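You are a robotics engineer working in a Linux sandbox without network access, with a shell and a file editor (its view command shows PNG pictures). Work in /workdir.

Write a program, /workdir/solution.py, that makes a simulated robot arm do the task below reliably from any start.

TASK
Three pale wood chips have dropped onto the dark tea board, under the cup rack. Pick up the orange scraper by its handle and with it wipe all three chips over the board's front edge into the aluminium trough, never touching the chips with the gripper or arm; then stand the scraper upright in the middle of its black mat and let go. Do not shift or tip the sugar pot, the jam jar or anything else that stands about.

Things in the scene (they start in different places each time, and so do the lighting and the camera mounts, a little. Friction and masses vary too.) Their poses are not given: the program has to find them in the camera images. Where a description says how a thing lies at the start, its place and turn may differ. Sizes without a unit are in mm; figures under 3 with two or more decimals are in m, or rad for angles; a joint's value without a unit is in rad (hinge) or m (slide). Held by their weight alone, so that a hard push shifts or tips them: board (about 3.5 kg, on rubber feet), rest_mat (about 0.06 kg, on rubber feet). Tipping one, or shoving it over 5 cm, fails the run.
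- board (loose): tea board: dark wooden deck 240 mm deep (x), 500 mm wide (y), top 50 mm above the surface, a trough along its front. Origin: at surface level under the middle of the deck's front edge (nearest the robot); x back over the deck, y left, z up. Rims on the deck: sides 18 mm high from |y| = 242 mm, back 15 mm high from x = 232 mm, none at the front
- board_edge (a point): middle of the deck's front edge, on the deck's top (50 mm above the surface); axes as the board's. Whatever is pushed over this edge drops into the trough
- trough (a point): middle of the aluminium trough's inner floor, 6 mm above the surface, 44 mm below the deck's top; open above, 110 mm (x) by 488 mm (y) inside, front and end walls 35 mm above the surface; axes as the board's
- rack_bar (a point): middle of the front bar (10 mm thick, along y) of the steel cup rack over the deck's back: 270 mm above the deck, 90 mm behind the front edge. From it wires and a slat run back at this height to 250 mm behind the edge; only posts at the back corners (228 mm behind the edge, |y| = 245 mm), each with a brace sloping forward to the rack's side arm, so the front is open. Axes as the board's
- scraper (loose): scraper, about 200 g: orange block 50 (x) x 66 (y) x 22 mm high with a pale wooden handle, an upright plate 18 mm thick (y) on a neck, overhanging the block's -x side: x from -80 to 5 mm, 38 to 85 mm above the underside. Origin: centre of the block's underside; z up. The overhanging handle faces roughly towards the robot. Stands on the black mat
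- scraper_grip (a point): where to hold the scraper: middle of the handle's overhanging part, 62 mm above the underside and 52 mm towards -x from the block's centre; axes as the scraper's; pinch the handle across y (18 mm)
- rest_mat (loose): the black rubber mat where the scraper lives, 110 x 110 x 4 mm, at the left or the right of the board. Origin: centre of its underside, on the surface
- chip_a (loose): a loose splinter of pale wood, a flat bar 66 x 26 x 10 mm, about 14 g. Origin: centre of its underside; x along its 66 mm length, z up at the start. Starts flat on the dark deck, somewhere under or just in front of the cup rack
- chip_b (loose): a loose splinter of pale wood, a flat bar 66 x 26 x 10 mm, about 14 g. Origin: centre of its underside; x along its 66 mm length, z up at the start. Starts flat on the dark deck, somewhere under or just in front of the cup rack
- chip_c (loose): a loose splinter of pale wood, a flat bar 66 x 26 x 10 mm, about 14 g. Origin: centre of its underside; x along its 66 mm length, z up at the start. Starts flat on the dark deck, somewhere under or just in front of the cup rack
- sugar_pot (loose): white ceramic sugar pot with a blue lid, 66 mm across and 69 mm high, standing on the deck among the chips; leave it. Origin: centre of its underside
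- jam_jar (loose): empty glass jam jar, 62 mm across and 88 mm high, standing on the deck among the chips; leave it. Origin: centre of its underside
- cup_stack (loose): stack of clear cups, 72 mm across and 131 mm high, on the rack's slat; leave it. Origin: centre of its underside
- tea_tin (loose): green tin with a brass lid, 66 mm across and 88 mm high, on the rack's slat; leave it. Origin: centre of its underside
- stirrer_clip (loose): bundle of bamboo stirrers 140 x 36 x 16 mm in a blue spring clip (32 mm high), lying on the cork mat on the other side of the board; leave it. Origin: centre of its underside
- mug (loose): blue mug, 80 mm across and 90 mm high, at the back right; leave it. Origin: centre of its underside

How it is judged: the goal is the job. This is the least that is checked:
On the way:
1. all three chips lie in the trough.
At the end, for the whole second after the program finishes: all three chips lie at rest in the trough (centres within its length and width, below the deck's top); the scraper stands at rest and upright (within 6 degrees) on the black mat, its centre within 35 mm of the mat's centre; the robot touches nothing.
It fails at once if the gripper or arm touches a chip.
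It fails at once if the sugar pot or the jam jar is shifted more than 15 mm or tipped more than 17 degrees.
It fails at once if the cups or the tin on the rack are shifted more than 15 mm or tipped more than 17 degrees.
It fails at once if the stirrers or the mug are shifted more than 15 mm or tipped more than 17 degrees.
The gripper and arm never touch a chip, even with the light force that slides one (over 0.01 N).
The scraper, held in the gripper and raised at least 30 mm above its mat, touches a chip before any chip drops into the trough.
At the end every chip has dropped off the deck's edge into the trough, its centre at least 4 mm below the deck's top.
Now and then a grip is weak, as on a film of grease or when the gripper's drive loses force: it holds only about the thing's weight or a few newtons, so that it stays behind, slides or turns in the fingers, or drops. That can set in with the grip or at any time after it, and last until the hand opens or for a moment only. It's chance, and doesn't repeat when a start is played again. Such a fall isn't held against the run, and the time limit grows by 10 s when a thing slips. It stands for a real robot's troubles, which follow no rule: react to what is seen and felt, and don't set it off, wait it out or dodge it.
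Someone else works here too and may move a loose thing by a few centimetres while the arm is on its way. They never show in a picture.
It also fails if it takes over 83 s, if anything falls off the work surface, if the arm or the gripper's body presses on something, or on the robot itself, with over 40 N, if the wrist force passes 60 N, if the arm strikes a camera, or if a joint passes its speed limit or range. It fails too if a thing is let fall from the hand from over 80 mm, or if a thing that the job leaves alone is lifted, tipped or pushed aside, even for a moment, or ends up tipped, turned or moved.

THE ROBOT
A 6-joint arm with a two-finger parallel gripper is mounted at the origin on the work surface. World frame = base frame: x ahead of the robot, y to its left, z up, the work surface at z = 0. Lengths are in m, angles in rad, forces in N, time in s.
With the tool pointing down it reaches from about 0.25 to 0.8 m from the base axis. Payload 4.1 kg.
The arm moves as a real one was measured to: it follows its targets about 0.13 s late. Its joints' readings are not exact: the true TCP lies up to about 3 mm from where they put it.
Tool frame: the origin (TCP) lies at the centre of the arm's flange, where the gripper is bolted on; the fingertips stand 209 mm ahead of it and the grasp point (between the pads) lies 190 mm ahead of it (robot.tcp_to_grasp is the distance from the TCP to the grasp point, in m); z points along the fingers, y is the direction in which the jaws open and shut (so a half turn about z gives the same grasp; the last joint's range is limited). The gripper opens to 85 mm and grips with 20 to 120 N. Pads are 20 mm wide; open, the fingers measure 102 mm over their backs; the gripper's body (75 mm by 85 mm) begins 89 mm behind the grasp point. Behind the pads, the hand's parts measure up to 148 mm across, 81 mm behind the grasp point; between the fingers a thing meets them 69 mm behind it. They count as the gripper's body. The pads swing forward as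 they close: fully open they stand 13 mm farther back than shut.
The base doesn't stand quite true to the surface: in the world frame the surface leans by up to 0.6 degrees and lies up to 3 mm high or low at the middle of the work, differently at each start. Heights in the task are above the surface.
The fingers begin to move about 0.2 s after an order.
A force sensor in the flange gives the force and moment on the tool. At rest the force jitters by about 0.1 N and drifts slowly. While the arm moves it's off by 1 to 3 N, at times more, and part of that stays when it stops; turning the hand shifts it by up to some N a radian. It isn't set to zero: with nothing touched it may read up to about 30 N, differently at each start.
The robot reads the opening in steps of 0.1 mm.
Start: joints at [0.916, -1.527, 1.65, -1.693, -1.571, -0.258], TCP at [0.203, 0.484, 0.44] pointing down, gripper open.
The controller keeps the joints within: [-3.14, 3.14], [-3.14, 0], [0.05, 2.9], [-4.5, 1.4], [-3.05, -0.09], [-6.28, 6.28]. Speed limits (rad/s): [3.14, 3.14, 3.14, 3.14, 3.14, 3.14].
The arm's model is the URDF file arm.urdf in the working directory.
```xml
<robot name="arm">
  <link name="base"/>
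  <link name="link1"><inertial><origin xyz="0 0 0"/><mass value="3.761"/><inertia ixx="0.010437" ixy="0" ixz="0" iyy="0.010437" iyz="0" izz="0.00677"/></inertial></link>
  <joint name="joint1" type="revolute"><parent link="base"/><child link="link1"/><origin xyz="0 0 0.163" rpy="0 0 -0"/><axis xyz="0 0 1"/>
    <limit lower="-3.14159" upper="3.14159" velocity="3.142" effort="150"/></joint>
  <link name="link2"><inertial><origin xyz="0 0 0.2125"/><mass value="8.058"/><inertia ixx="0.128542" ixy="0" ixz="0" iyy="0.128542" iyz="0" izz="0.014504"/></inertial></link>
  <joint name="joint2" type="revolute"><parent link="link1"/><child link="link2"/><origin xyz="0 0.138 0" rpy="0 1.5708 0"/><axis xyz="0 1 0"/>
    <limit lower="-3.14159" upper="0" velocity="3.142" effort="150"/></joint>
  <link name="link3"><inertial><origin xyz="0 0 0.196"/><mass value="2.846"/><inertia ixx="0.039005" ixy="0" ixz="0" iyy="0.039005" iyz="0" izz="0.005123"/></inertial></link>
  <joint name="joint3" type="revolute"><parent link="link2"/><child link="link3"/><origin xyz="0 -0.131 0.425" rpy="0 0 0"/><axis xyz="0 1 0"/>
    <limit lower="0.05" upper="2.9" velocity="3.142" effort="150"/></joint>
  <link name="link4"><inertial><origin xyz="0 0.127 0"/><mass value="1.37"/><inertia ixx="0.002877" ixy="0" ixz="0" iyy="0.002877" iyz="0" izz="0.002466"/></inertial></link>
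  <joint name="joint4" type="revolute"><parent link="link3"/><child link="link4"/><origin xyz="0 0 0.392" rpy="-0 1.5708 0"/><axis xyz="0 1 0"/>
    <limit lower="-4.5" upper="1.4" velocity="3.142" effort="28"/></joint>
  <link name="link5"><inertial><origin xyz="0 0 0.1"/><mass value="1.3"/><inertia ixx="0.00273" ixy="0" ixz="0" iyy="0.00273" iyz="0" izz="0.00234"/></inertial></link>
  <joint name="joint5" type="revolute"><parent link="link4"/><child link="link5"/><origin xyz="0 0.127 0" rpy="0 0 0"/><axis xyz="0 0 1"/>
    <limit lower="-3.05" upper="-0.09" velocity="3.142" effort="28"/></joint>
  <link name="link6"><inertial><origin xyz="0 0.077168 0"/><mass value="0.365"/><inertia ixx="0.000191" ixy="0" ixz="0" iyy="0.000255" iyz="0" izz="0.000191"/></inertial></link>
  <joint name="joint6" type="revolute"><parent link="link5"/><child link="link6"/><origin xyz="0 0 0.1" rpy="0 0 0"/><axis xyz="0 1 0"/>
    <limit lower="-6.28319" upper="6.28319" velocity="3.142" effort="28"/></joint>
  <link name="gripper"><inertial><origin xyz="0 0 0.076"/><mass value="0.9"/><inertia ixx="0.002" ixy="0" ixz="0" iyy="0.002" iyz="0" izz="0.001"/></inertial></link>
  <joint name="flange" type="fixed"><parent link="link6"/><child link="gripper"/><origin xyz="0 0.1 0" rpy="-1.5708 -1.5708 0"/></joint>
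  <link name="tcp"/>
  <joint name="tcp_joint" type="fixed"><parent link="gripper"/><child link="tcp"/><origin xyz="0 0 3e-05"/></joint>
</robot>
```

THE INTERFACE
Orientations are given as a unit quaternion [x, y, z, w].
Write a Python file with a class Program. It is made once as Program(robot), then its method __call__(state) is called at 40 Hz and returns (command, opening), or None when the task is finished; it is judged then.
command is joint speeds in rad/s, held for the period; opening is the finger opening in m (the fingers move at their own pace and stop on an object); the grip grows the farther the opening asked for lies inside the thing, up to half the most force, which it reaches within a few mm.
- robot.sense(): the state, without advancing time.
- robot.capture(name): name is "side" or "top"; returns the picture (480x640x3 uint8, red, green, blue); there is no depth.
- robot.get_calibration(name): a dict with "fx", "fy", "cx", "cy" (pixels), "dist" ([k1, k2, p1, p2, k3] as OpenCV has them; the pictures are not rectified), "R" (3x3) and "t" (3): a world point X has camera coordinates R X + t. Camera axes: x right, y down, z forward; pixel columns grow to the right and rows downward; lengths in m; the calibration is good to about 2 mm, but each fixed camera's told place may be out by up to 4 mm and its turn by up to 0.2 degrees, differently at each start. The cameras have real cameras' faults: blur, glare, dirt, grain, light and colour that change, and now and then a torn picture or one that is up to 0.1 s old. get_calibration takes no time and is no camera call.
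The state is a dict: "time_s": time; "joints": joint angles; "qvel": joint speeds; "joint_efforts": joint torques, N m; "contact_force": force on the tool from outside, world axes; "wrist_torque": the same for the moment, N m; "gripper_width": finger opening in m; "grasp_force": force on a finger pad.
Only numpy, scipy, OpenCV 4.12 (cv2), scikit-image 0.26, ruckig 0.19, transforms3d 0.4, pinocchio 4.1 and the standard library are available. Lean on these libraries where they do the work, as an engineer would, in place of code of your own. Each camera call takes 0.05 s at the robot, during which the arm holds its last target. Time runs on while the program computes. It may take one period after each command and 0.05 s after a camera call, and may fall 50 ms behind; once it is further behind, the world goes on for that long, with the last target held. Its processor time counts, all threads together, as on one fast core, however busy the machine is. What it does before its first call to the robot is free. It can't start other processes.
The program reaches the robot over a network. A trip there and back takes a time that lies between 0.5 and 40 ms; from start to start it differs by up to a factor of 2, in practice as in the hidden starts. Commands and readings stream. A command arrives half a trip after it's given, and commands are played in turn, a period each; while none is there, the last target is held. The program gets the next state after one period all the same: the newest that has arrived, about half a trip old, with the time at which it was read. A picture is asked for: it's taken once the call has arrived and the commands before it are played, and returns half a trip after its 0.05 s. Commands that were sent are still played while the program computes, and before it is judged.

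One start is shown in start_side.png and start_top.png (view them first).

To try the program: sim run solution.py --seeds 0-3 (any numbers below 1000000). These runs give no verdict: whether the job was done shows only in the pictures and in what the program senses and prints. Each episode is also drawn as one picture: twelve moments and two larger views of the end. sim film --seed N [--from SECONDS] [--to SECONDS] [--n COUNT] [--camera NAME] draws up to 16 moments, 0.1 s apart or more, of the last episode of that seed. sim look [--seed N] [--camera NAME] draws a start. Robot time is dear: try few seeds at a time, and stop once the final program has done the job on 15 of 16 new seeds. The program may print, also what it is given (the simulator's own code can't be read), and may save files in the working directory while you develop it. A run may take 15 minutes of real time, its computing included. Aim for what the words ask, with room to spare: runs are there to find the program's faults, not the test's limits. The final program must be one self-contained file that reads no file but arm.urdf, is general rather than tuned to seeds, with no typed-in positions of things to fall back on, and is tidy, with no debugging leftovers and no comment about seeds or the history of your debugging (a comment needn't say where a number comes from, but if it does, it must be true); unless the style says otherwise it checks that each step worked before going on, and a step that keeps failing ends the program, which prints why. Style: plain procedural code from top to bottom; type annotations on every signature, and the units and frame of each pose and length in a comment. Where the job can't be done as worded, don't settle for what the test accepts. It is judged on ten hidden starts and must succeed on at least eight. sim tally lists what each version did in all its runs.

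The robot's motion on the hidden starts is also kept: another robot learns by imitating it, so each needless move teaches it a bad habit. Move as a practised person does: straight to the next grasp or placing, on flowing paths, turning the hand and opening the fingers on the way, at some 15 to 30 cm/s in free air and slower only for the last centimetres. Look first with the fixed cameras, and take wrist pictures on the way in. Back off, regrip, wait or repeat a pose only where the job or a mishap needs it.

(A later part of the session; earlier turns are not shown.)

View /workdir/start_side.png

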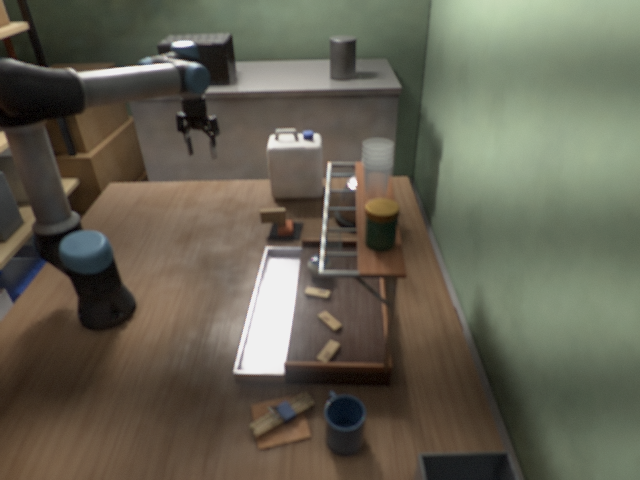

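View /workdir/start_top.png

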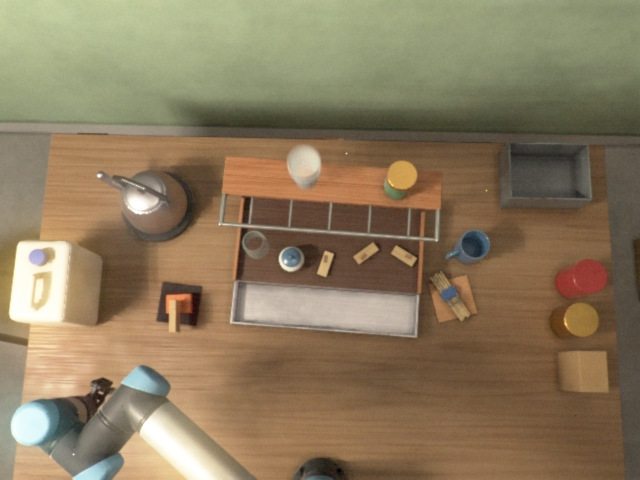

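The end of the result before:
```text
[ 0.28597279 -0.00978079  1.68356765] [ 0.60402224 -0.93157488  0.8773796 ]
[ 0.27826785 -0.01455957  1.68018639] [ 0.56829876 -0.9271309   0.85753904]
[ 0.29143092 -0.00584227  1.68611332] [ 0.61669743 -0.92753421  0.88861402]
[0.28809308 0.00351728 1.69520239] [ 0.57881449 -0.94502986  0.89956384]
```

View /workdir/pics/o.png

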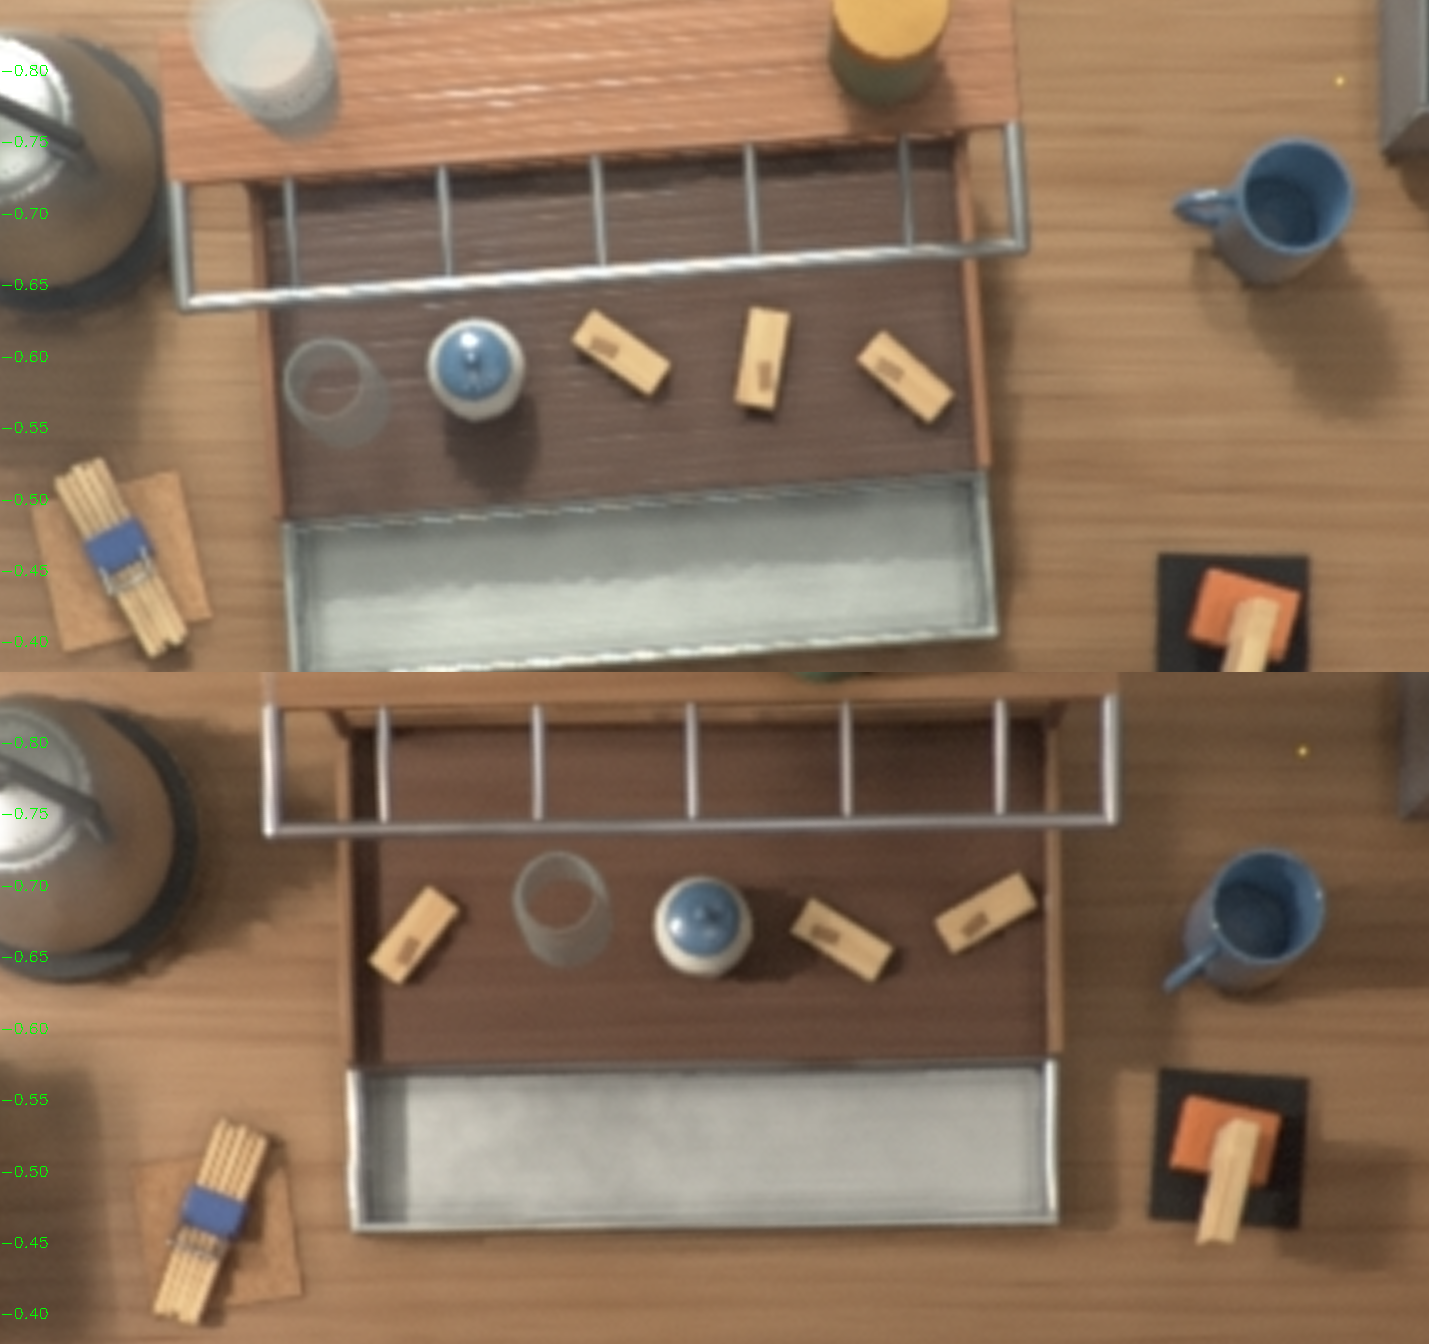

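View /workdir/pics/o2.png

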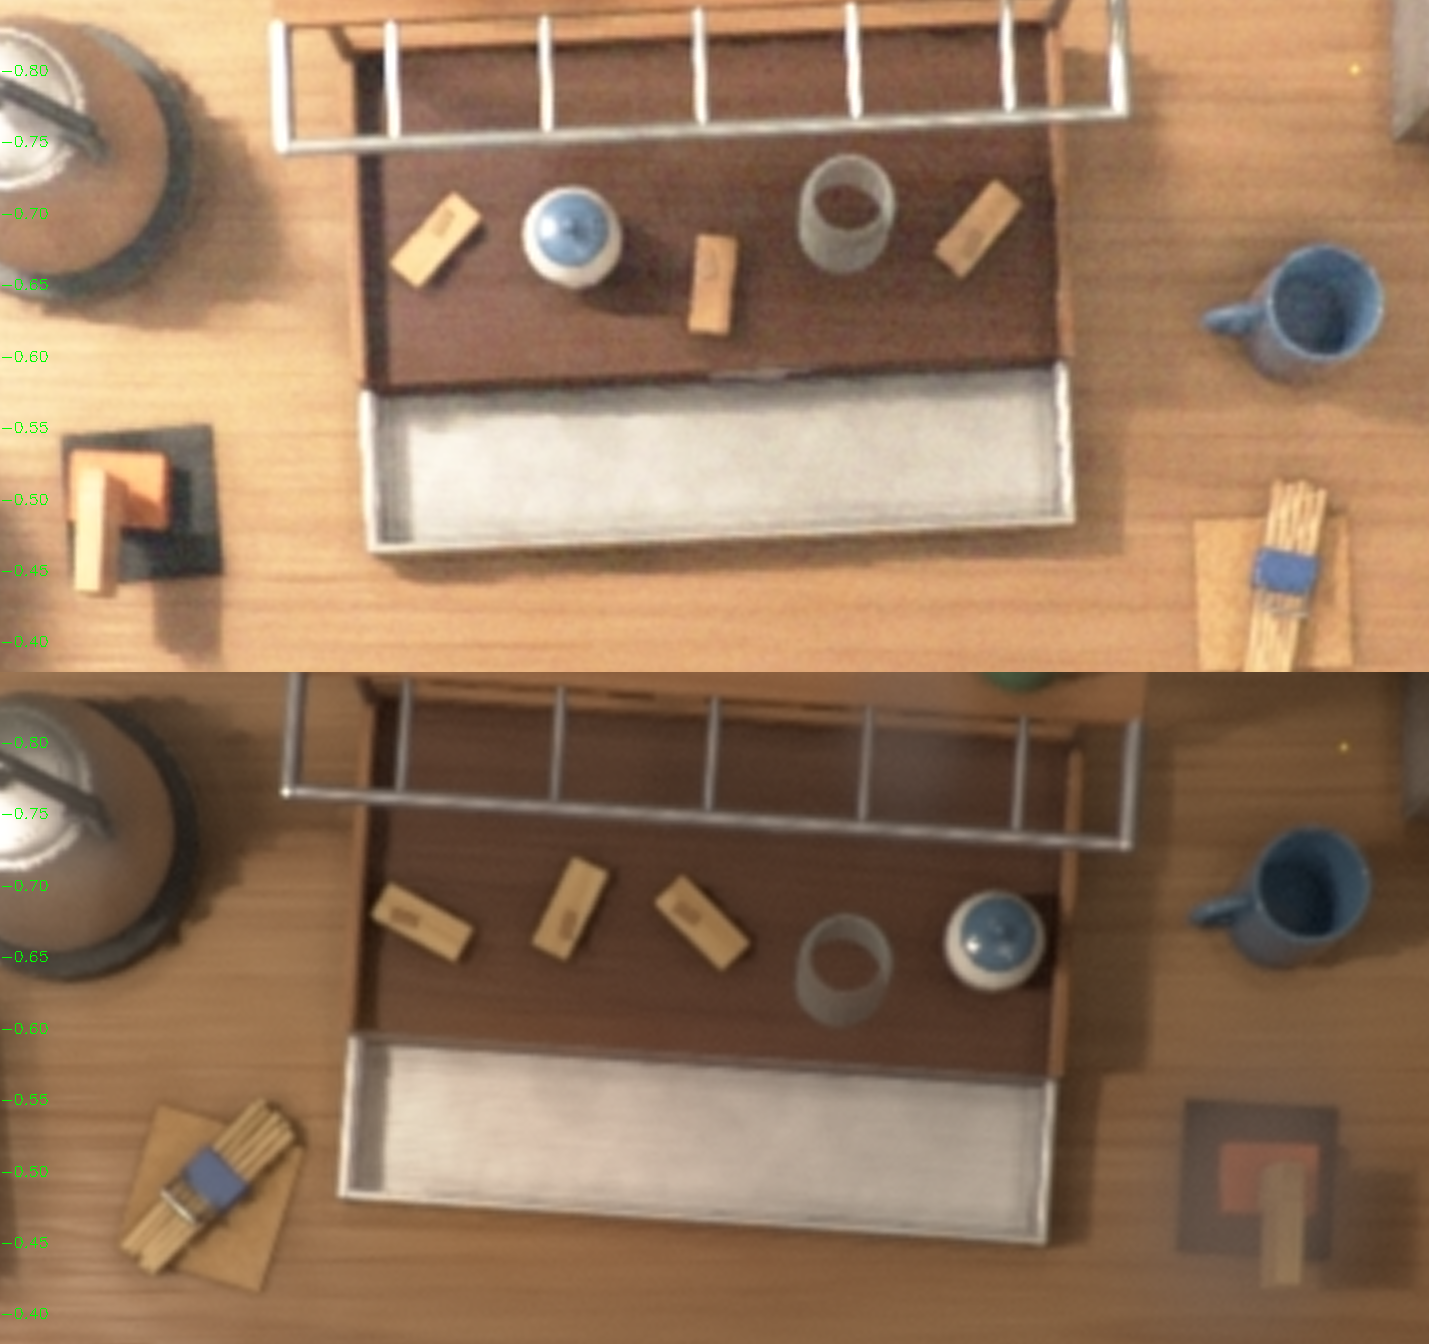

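```bash
cd /workdir; cat > vis.py <<'E'
from __future__ import annotations

import itertools
from typing import Any, Generator, NamedTuple, Optional, Sequence

import cv2
import numpy as np
import pinocchio as pin
import ruckig
from scipy.spatial.transform import Rotation

cv2.setNumThreads(1)
Array = np.ndarray

DECK_Z = 0.050
MAT_Z = 0.004

def frame(xyz: Sequence[float], yaw: float = 0.0, pitch: float = 0.0) -> Array:
    """4x4 pose at xyz (m), turned by yaw about z and then by pitch about its own y (rad)."""
    pose = np.eye(4)
    pose[:3, :3] = pin.rpy.rpyToMatrix(0.0, float(pitch), float(yaw))
    pose[:3, 3] = xyz
    return pose


def apply(pose: Array, points: Array) -> Array:
    """Points (..., 3; m) given in the pose's own frame, expressed in its parent frame."""
    return points @ pose[:3, :3].T + pose[:3, 3]


def yaw_of(pose: Array) -> float:
    """Heading (rad) of a pose about its parent's z, from the pose's y axis."""
    return float(np.arctan2(-pose[0, 1], pose[1, 1]))


def box(x: tuple[float, float], y: tuple[float, float], z: tuple[float, float]) -> Array:
    """Corners of a box from its extents (m, the thing's own frame)."""
    return np.array(list(itertools.product(x, y, z)))


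def rings(*radius_height: tuple[float, float]) -> Array:
    """Points on level circles about the z axis, each as (radius, height) in m, the thing's own frame."""
    turns = np.linspace(0.0, 2 * np.pi, 16, endpoint=False)
    return np.array([(r * np.cos(a), r * np.sin(a), z) for r, z in radius_height for a in turns])


class Part(NamedTuple):
    """A convex part of a thing. In a model, later parts hide earlier ones."""
    corners: Array                       # m, the thing's own frame
    tint: tuple[float, float, float]     # mix of red, green, blue in which it outshines what is around it


Model = Sequence[Part]
BLUE, GREEN, ORANGE, DARK = (0, 0, 1), (0, 0.6, 0), (1, -1, 0), (-1, 0, 0)
BOARD = [Part(box((-0.116, -0.003), (-0.25, 0.25), (0.035,)), BLUE),
         Part(box((0.085, 0.095), (-0.25, 0.25), (0.320,)), BLUE)]
BLOCK = Part(box((-0.025, 0.025), (-0.033, 0.033), (0.0, 0.022)), ORANGE)
HANDLE = Part(box((-0.080, 0.005), (-0.009, 0.009), (0.038, 0.085)), GREEN)
SCRAPER = [BLOCK, HANDLE]
MAT = [Part(box((-0.055, 0.055), (-0.055, 0.055), (0.0, MAT_Z)), DARK)]
CHIP = [Part(box((-0.033, 0.033), (-0.013, 0.013), (0.010,)), (1, 0.5, -1.5))]
POT = [Part(rings((0.033, 0.025), (0.033, 0.035)), BLUE), Part(rings((0.024, 0.056)), (-1, 0, 1))]
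JAR = [Part(rings((0.031, 0.002), (0.031, 0.080), (0.029, 0.088)), (-0.5, 0, 1.5)), Part(rings((0.025, 0.088)), (0.5, 0, -1.5))]


class View(NamedTuple):
    """One picture, its colour gradients and its camera's calibration."""
    image: Array
    slopes: tuple[Array, Array]
    camera: dict[str, Any]


def make_view(picture: Array, camera: dict[str, Any], blur: float = 0.8) -> View:
    """Smooth a picture (blur in pixels) and take its gradients."""
    image = cv2.GaussianBlur(picture.astype(np.float32), (0, 0), blur)
    slopes = tuple(cv2.Sobel(image, cv2.CV_32F, dx, 1 - dx, scale=0.125) for dx in (1, 0))
    return View(image, slopes, camera)


def project(camera: dict[str, Any], points: Array) -> Array:
    """Pixels (..., 2) of points (..., 3; m, world frame)."""
    p = points @ np.asarray(camera["R"]).T + camera["t"]
    x, y = p[..., 0] / p[..., 2], p[..., 1] / p[..., 2]
    k1, k2, p1, p2, k3 = camera["dist"]
    r2 = x * x + y * y
    gain = 1 + r2 * (k1 + r2 * (k2 + r2 * k3))
    u = x * gain + 2 * p1 * x * y + p2 * (r2 + 2 * x * x)
    v = y * gain + 2 * p2 * x * y + p1 * (r2 + 2 * y * y)
    return np.stack([camera["fx"] * u + camera["cx"], camera["fy"] * v + camera["cy"]], axis=-1)


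def outline(camera: dict[str, Any], model: Model, pose: Array, count: int) -> tuple[Array, Array, Array]:
    """About `count` points (m, own frame) on the visible outline of a model at a world pose,
    with their inward normals in the picture and their tints."""
    hulls = []
    for part in model:
        pixels = project(camera, apply(pose, part.corners)).astype(np.float32)
        order = cv2.convexHull(pixels, returnPoints=False).ravel()
        hulls.append((part.corners[order], pixels[order]))
    spacing = sum(cv2.arcLength(pixels, True) for _, pixels in hulls) / count
    points, normals, tints = [], [], []
    for i, (corners, pixels) in enumerate(hulls):
        sides = np.roll(pixels, -1, axis=0) - pixels
        lengths = np.linalg.norm(sides, axis=1) + 1e-9
        along = np.arange(spacing / 2, lengths.sum(), spacing)
        side = np.searchsorted(np.cumsum(lengths), along).clip(max=len(lengths) - 1)
        share = (1 - (np.cumsum(lengths)[side] - along) / lengths[side])[:, None]
        seen = np.array([all(cv2.pointPolygonTest(hull, (float(u), float(v)), True) < -1 for _, hull in hulls[i + 1:])
                         for u, v in pixels[side] + share * sides[side]], dtype=bool)
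        points.append((corners[side] + share * (np.roll(corners, -1, axis=0) - corners)[side])[seen])
        normals.append((sides[:, ::-1] * (-1, 1) / lengths[:, None])[side][seen])
        tints.append(np.tile(model[i].tint, (seen.sum(), 1)))
    return np.vstack(points), np.vstack(normals), np.vstack(tints)


def shifted(pose: Array, step: Array) -> Array:
    """A world pose moved by (x, y, z in m, world axes) and turned about the vertical by step[3] (rad)."""
    moved = frame((0, 0, 0), step[3]) @ pose
    moved[:3, 3] = pose[:3, 3] + step[:3]
    return moved


def scan(view: View, model: Model, pose: Array, steps: Array, count: int) -> Array:
    """How well the model's outline lies on edges in the picture, for each step (see shifted) from a world pose."""
    points, normals, tints = outline(view.camera, model, pose, count)
    pixels = project(view.camera, apply(pose, points))
    rates = np.stack([project(view.camera, apply(shifted(pose, 1e-3 * unit), points)) - pixels
                      for unit in np.eye(4)]) / 1e-3
    u, v = (np.float32(pixels[:, k]) + np.float32(steps) @ np.float32(rates[..., k]) for k in (0, 1))
    rise = sum(np.einsum("spc,pc->sp", cv2.remap(slope, u, v, cv2.INTER_LINEAR), np.float32(tints * normals[:, [k]]))
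               for k, slope in enumerate(view.slopes))
    return (rise / np.sqrt(np.abs(rise) + 2.0)).mean(axis=1)


def grid(x: float, y: float, step: float, yaw: float = 0.0, yaw_step: float = 1.0) -> Array:
    """Level steps (see shifted) covering +-x and +-y (m) and +-yaw (rad)."""
    axes = [s * np.arange(-round(half / s), round(half / s) + 1)
            for half, s in ((x, step), (y, step), (0.0, 1.0), (yaw, yaw_step))]
    return np.stack(np.meshgrid(*axes), axis=-1).reshape(-1, 4)


def refine(view: View, model: Model, pose: Array, turn: float) -> tuple[Array, float]:
    """Best world pose within some 6 mm and `turn` (rad) of a guess, and its score."""
    for scale in (1.0, 0.3):
        steps = scale * grid(0.006, 0.006, 0.002, turn, turn / 3 or 1.0)
        scores = scan(view, model, pose, steps, 100)
        pose = shifted(pose, steps[scores.argmax()])
    return pose, float(scores.max())


def locate(view: View, model: Model, guesses: Sequence[Array], steps: Array, turn: float) -> tuple[Array, float]:
    """Best world pose of a model over the steps from any of the guessed world poses, and its score."""
    found = []
    for guess in guesses:
        scores = scan(view, model, guess, steps, 48)
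        found.append((scores.max(), shifted(guess, steps[scores.argmax()])))
    found.sort(key=lambda entry: -entry[0])
    return max((refine(view, model, pose, turn) for _, pose in found[:2]), key=lambda entry: entry[1])


def find_board(view: View) -> tuple[Array, float]:
    coarse = make_view(view.image, view.camera, 2.0)
    guesses = [frame((0.525, 0.0, 0.0), yaw) for yaw in np.radians(np.arange(-21, 22, 3))]
    board, _ = locate(coarse, BOARD, guesses, grid(0.2, 0.2, 0.01), 0.03)
    return refine(view, BOARD, board, 0.01)


def find_chips(view: View, board: Array) -> list[tuple[Array, float]]:
    pixel = 0.003
    xs, ys = np.arange(-0.021, 0.23, pixel), np.arange(-0.240, 0.241, pixel)
    points = np.stack(np.meshgrid(xs, ys, [DECK_Z + 0.010], indexing="ij"), axis=-1)[:, :, 0]
    plan = cv2.remap(view.image, np.float32(project(view.camera, apply(board, points))), None, cv2.INTER_LINEAR)
    pale = np.minimum(plan @ np.float32(CHIP[0].tint), 2 * plan[..., 1])
    pale = cv2.morphologyEx(pale, cv2.MORPH_OPEN, cv2.getStructuringElement(cv2.MORPH_ELLIPSE, (5, 5)))
    pale = cv2.GaussianBlur(cv2.morphologyEx(pale, cv2.MORPH_TOPHAT, np.ones((19, 19), np.uint8)), (0, 0), 3.0)
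    chips = []
    for _ in range(5):
        _, peak, _, (col, row) = cv2.minMaxLoc(pale)
        guesses = [board @ frame((xs[row], ys[col], DECK_Z), yaw) for yaw in np.radians(np.arange(0, 180, 20))]
        pose, score = locate(view, CHIP, guesses, grid(0.018, 0.018, 0.0045), 0.2)
        chips.append((pose, score, peak))
        cv2.circle(pale, (col, row), 12, 0.0, -1)
    return chips
E
cat > t1.py <<'E'
import pickle,time,sys
from vis import *
def draw(o,c,model,pose,col,S,x0,y0):
    p,_,_=outline(c,model,pose,120)
    for u,v in project(c,apply(pose,p)): cv2.circle(o,(int((u+.5-x0)*S),int((v+.5-y0)*S)),1,col,-1)
ims=[]
for s in range(24):
    d=pickle.load(open(f'data/s{s}.pkl','rb')); c=d['cal']['top']
    t=time.time(); v=make_view(d['top'][0],c); B,sb=find_board(v); t1=time.time()
    ch=find_chips(v,B); t2=time.time()
    pot,sp=locate(v,POT,[B@frame((.11,0,.05))],grid(.1,.22,.005),0)
    jar,sj=locate(v,JAR,[B@frame((.11,0,.05))],grid(.1,.22,.005),0); t3=time.time()
    mat,sm=locate(v,MAT,[B@frame((-.05,y,0),a) for y in(-.4,.4) for a in np.radians(np.arange(0,90,10))],grid(.15,.12,.006),.1)
    sc,ss=locate(v,SCRAPER,[frame(mat[:3,3]+(0,0,.004),a) for a in np.radians(np.arange(-60,61,12))],grid(.04,.04,.004),.12); t4=time.time()
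    iB=np.linalg.inv(B); f=lambda p:np.round((iB@p)[:2,3]*1000).astype(int).tolist()
    print(s,'B',B[:2,3].round(3),round(np.degrees(yaw_of(B)),1),'%.1f'%sb,'ch',[(f(p),round(x,1),int(k)) for p,x,k in ch],'pot',f(pot),'%.1f'%sp,'jar',f(jar),'%.1f'%sj,'mat',f(mat),'%.1f'%sm,'sc',f(sc),round(np.degrees(yaw_of(sc))),'%.1f'%ss,np.diff([t,t1,t2,t3,t4]).round(2))
    S=2.2;x0,y0=140,180
    o=cv2.resize(d['top'][0][y0:380,x0:510,::-1],None,fx=S,fy=S,interpolation=cv2.INTER_CUBIC)
    for m,p in [(BOARD,B),(POT,pot),(JAR,jar),(MAT,mat),(SCRAPER,sc)]+[(CHIP,p) for p,_,_ in ch[:3]]: draw(o,c,m,p,(0,255,0),S,x0,y0)
    ims.append(o)
for b in range(3): cv2.imwrite(f'pics/f{b}.png',np.vstack([np.hstack(ims[8*b+i:8*b+i+2]) for i in range(0,8,2)]))
E
python3 t1.py
```

View /workdir/pics/f1.png

```text
0 B [ 0.526 -0.003] -4.7 4.2 ch [([94, 203], 3.6, 58), ([41, -256], 1.0, 55), ([72, -92], 3.4, 48), ([83, 2], 3.1, 46), ([95, 203], 3.6, 39)] pot [61, -195] 4.6 jar [85, 96] 2.1 mat [-68, -369] 3.9 sc [-82, -365] 18 3.2 [0.17 0.15 0.03 0.18]
1 B [0.507 0.057] 4.0 4.7 ch [([64, -195], 3.9, 62), ([95, 1], 3.9, 59), ([84, -96], 3.9, 59), ([64, -195], 3.9, 45), ([95, 1], 3.9, 43)] pot [88, 100] 4.4 jar [74, 194] 2.2 mat [-124, -423] 4.3 sc [-114, -428] -16 3.6 [0.16 0.12 0.03 0.17]
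2 B [ 0.574 -0.059] -3.8 3.6 ch [([82, 201], 3.7, 56), ([60, -6], 3.5, 56), ([96, -100], 3.4, 48), ([82, 201], 3.7, 48), ([92, -256], 1.4, 40)] pot [78, -192] 4.2 jar [90, 98] 2.3 mat [-82, -378] 3.4 sc [-78, -379] 13 3.2 [0.14 0.12 0.03 0.17]
3 B [0.577 0.01 ] 0.7 3.9 ch [([89, 199], 3.7, 55), ([82, -100], 3.2, 47), ([100, -200], 3.3, 44), ([89, 198], 3.7, 43), ([100, -200], 3.3, 32)] pot [89, -3] 4.2 jar [95, 92] 2.4 mat [-58, -380] 4.1 sc [-53, -374] -13 3.6 [0.15 0.12 0.03 0.16]
4 B [0.559 0.038] -4.1 3.7 ch [([116, 254], 1.6, 54), ([63, -1], 3.3, 41), ([96, -195], 3.1, 40), ([75, -100], 3.1, 39), ([63, -1], 3.3, 30)] pot [84, 195] 3.9 jar [78, 92] 2.3 mat [-50, -394] 3.7 sc [-41, -381] 15 3.2 [0.15 0.12 0.03 0.16]
5 B [ 0.573 -0.011] -2.6 4.0 ch [([73, 255], 1.5, 64), ([72, 94], 3.1, 46), ([217, -257], 1.9, 39), ([116, 214], 1.6, 35), ([67, -190], 2.7, 29)] pot [68, 191] 4.8 jar [91, -102] 2.9 mat [-167, 357] 4.2 sc [-151, 365] -9 2.9 [0.17 0.13 0.03 0.18]
6 B [0.572 0.031] -0.8 4.2 ch [([66, 202], 3.8, 55), ([65, 219], 2.3, 48), ([78, -105], 3.2, 46), ([59, -203], 3.2, 44), ([59, -202], 3.2, 29)] pot [95, 97] 4.6 jar [71, 1] 3.0 mat [-55, 401] 3.6 sc [-42, 410] -20 2.6 [0.17 0.12 0.03 0.17]
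7 B [ 0.59  -0.014] -2.5 4.1 ch [([89, 255], 1.2, 60), ([64, 99], 3.6, 52), ([63, -196], 3.4, 47), ([79, -100], 3.5, 46), ([78, -100], 3.5, 35)] pot [56, 200] 4.5 jar [75, -2] 2.6 mat [-51, -421] 4.1 sc [-53, -420] 23 3.3 [0.16 0.12 0.03 0.2 ]
8 B [0.508 0.019] 2.5 4.3 ch [([106, 256], 1.5, 48), ([68, 91], 3.4, 48), ([74, 1], 3.3, 44), ([60, -199], 3.1, 40), ([68, 91], 3.4, 31)] pot [87, 201] 4.2 jar [60, -99] 2.8 mat [-36, 352] 3.8 sc [-44, 361] -11 2.4 [0.17 0.13 0.03 0.18]
9 B [ 0.592 -0.028] 2.4 3.7 ch [([58, 27], 3.8, 70), ([89, -160], 3.3, 59), ([214, -242], 2.3, 59), ([97, 219], 3.5, 53), ([58, 27], 3.8, 52)] pot [90, 122] 4.9 jar [93, -64] 3.4 mat [-71, 446] 4.4 sc [-57, 459] -1 2.1 [0.16 0.12 0.03 0.17]
10 B [ 0.567 -0.017] -3.5 4.1 ch [([67, -102], 3.9, 63), ([91, -200], 3.8, 60), ([79, 93], 3.9, 60), ([67, -102], 3.9, 49), ([79, 93], 3.9, 42)] pot [84, -7] 4.6 jar [75, -8] 2.3 mat [-103, -364] 4.2 sc [-95, -354] -10 3.7 [0.17 0.12 0.04 0.23]
11 B [ 0.585 -0.002] -4.1 3.6 ch [([50, 252], 1.6, 53), ([64, -196], 2.8, 47), ([94, 95], 2.5, 34), ([60, -3], 2.7, 32), ([94, 96], 2.5, 30)] pot [65, 200] 4.0 jar [79, -103] 2.8 mat [-144, 385] 4.1 sc [-149, 382] -2 2.3 [0.2  0.17 0.04 0.24]
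12 B [0.555 0.028] -3.3 3.8 ch [([66, 5], 3.5, 51), ([100, -189], 3.5, 48), ([99, -95], 3.5, 47), ([99, -92], 3.4, 32), ([100, -189], 3.5, 31)] pot [65, 93] 4.2 jar [96, 190] 2.0 mat [-21, -412] 4.7 sc [-24, -417] -8 2.3 [0.23 0.23 0.03 0.25]
13 B [0.606 0.019] -2.3 3.4 ch [([77, 98], 3.3, 50), ([58, -5], 3.1, 40), ([77, 97], 3.3, 34), ([97, -107], 2.8, 32), ([58, -5], 3.1, 27)] pot [67, 188] 3.8 jar [186, -123] 1.9 mat [-55, -405] 3.6 sc [-54, -397] -5 2.9 [0.24 0.19 0.05 0.2 ]
14 B [0.586 0.055] 3.8 3.6 ch [([63, 200], 3.6, 52), ([63, 200], 3.6, 39), ([54, -106], 2.8, 37), ([54, -105], 2.8, 26), ([92, -197], 2.4, 25)] pot [89, 103] 3.7 jar [53, 5] 2.6 mat [-69, 401] 4.1 sc [-60, 401] -6 2.5 [0.17 0.12 0.03 0.17]
15 B [0.543 0.011] -4.4 4.3 ch [([62, 188], 3.3, 45), ([63, 188], 3.3, 32), ([89, -101], 2.6, 31), ([95, -195], 2.7, 25), ([89, -100], 2.6, 20)] pot [65, 95] 3.6 jar [88, -5] 2.6 mat [-124, 348] 4.4 sc [-108, 339] -3 2.5 [0.17 0.17 0.04 0.41]
16 B [0.562 0.005] -1.5 4.1 ch [([98, 249], 1.8, 45), ([91, 92], 3.3, 44), ([73, -95], 3.1, 40), ([69, -196], 3.0, 39), ([91, 92], 3.3, 30)] pot [95, 203] 4.2 jar [79, -7] 2.4 mat [-135, -381] 3.9 sc [-129, -369] 10 3.4 [0.17 0.13 0.03 0.22]
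17 B [0.559 0.001] -1.2 3.8 ch [([96, 249], 1.1, 76), ([65, 99], 3.3, 47), ([94, -4], 3.3, 43), ([90, -101], 3.2, 43), ([65, 98], 3.3, 38)] pot [68, 197] 4.8 jar [73, -196] 2.7 mat [-146, 405] 4.9 sc [-131, 414] 5 2.8 [0.21 0.14 0.03 0.17]
18 B [ 0.567 -0.014] -4.1 3.4 ch [([-15, -236], 1.0, 46), ([81, 20], 3.4, 44), ([61, 213], 3.3, 44), ([203, -235], 3.0, 44), ([85, -170], 3.1, 42)] pot [63, -79] 4.7 jar [54, -78] 2.6 mat [-69, 391] 4.8 sc [-53, 407] 12 2.4 [0.15 0.12 0.04 0.17]
19 B [0.576 0.089] -4.0 4.0 ch [([92, 98], 3.3, 45), ([59, -192], 3.1, 41), ([80, -99], 3.1, 40), ([92, 100], 3.2, 28), ([59, -192], 3.1, 28)] pot [84, 0] 4.0 jar [91, 199] 2.0 mat [-136, 353] 3.8 sc [-129, 361] -1 2.2 [0.15 0.12 0.03 0.17]
20 B [0.604 0.041] 0.3 4.1 ch [([59, -7], 3.5, 51), ([83, 100], 3.4, 50), ([84, -197], 3.3, 50), ([60, -8], 3.5, 35), ([83, 100], 3.4, 32)] pot [84, -99] 4.5 jar [61, 198] 2.7 mat [-94, 377] 3.9 sc [-102, 374] 14 2.3 [0.14 0.12 0.03 0.16]
21 B [0.629 0.022] -3.8 3.7 ch [([76, 99], 3.4, 49), ([75, -95], 3.5, 45), ([83, -198], 3.3, 42), ([76, 99], 3.4, 34), ([83, -198], 3.3, 33)] pot [63, 4] 4.5 jar [60, 197] 2.5 mat [-121, 386] 4.6 sc [-127, 395] -14 2.0 [0.15 0.14 0.04 0.25]
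22 B [ 0.527 -0.059] 1.4 3.9 ch [([58, 191], 3.0, 47), ([72, -93], 3.0, 35), ([68, -248], 1.2, 35), ([79, 1], 3.0, 35), ([68, -248], 1.2, 31)] pot [63, -203] 4.2 jar [83, 103] 3.0 mat [-83, 422] 4.5 sc [-88, 421] -5 2.5 [0.2  0.16 0.03 0.19]
23 B [0.582 0.009] -3.7 4.2 ch [([78, 200], 3.3, 45), ([94, 97], 3.3, 44), ([122, -257], 1.0, 43), ([90, 6], 3.2, 43), ([78, 200], 3.3, 34)] pot [86, -196] 4.0 jar [53, -92] 2.4 mat [-56, -405] 2.1 sc [-57, -410] -3 1.7 [0.2  0.14 0.03 0.19]
```

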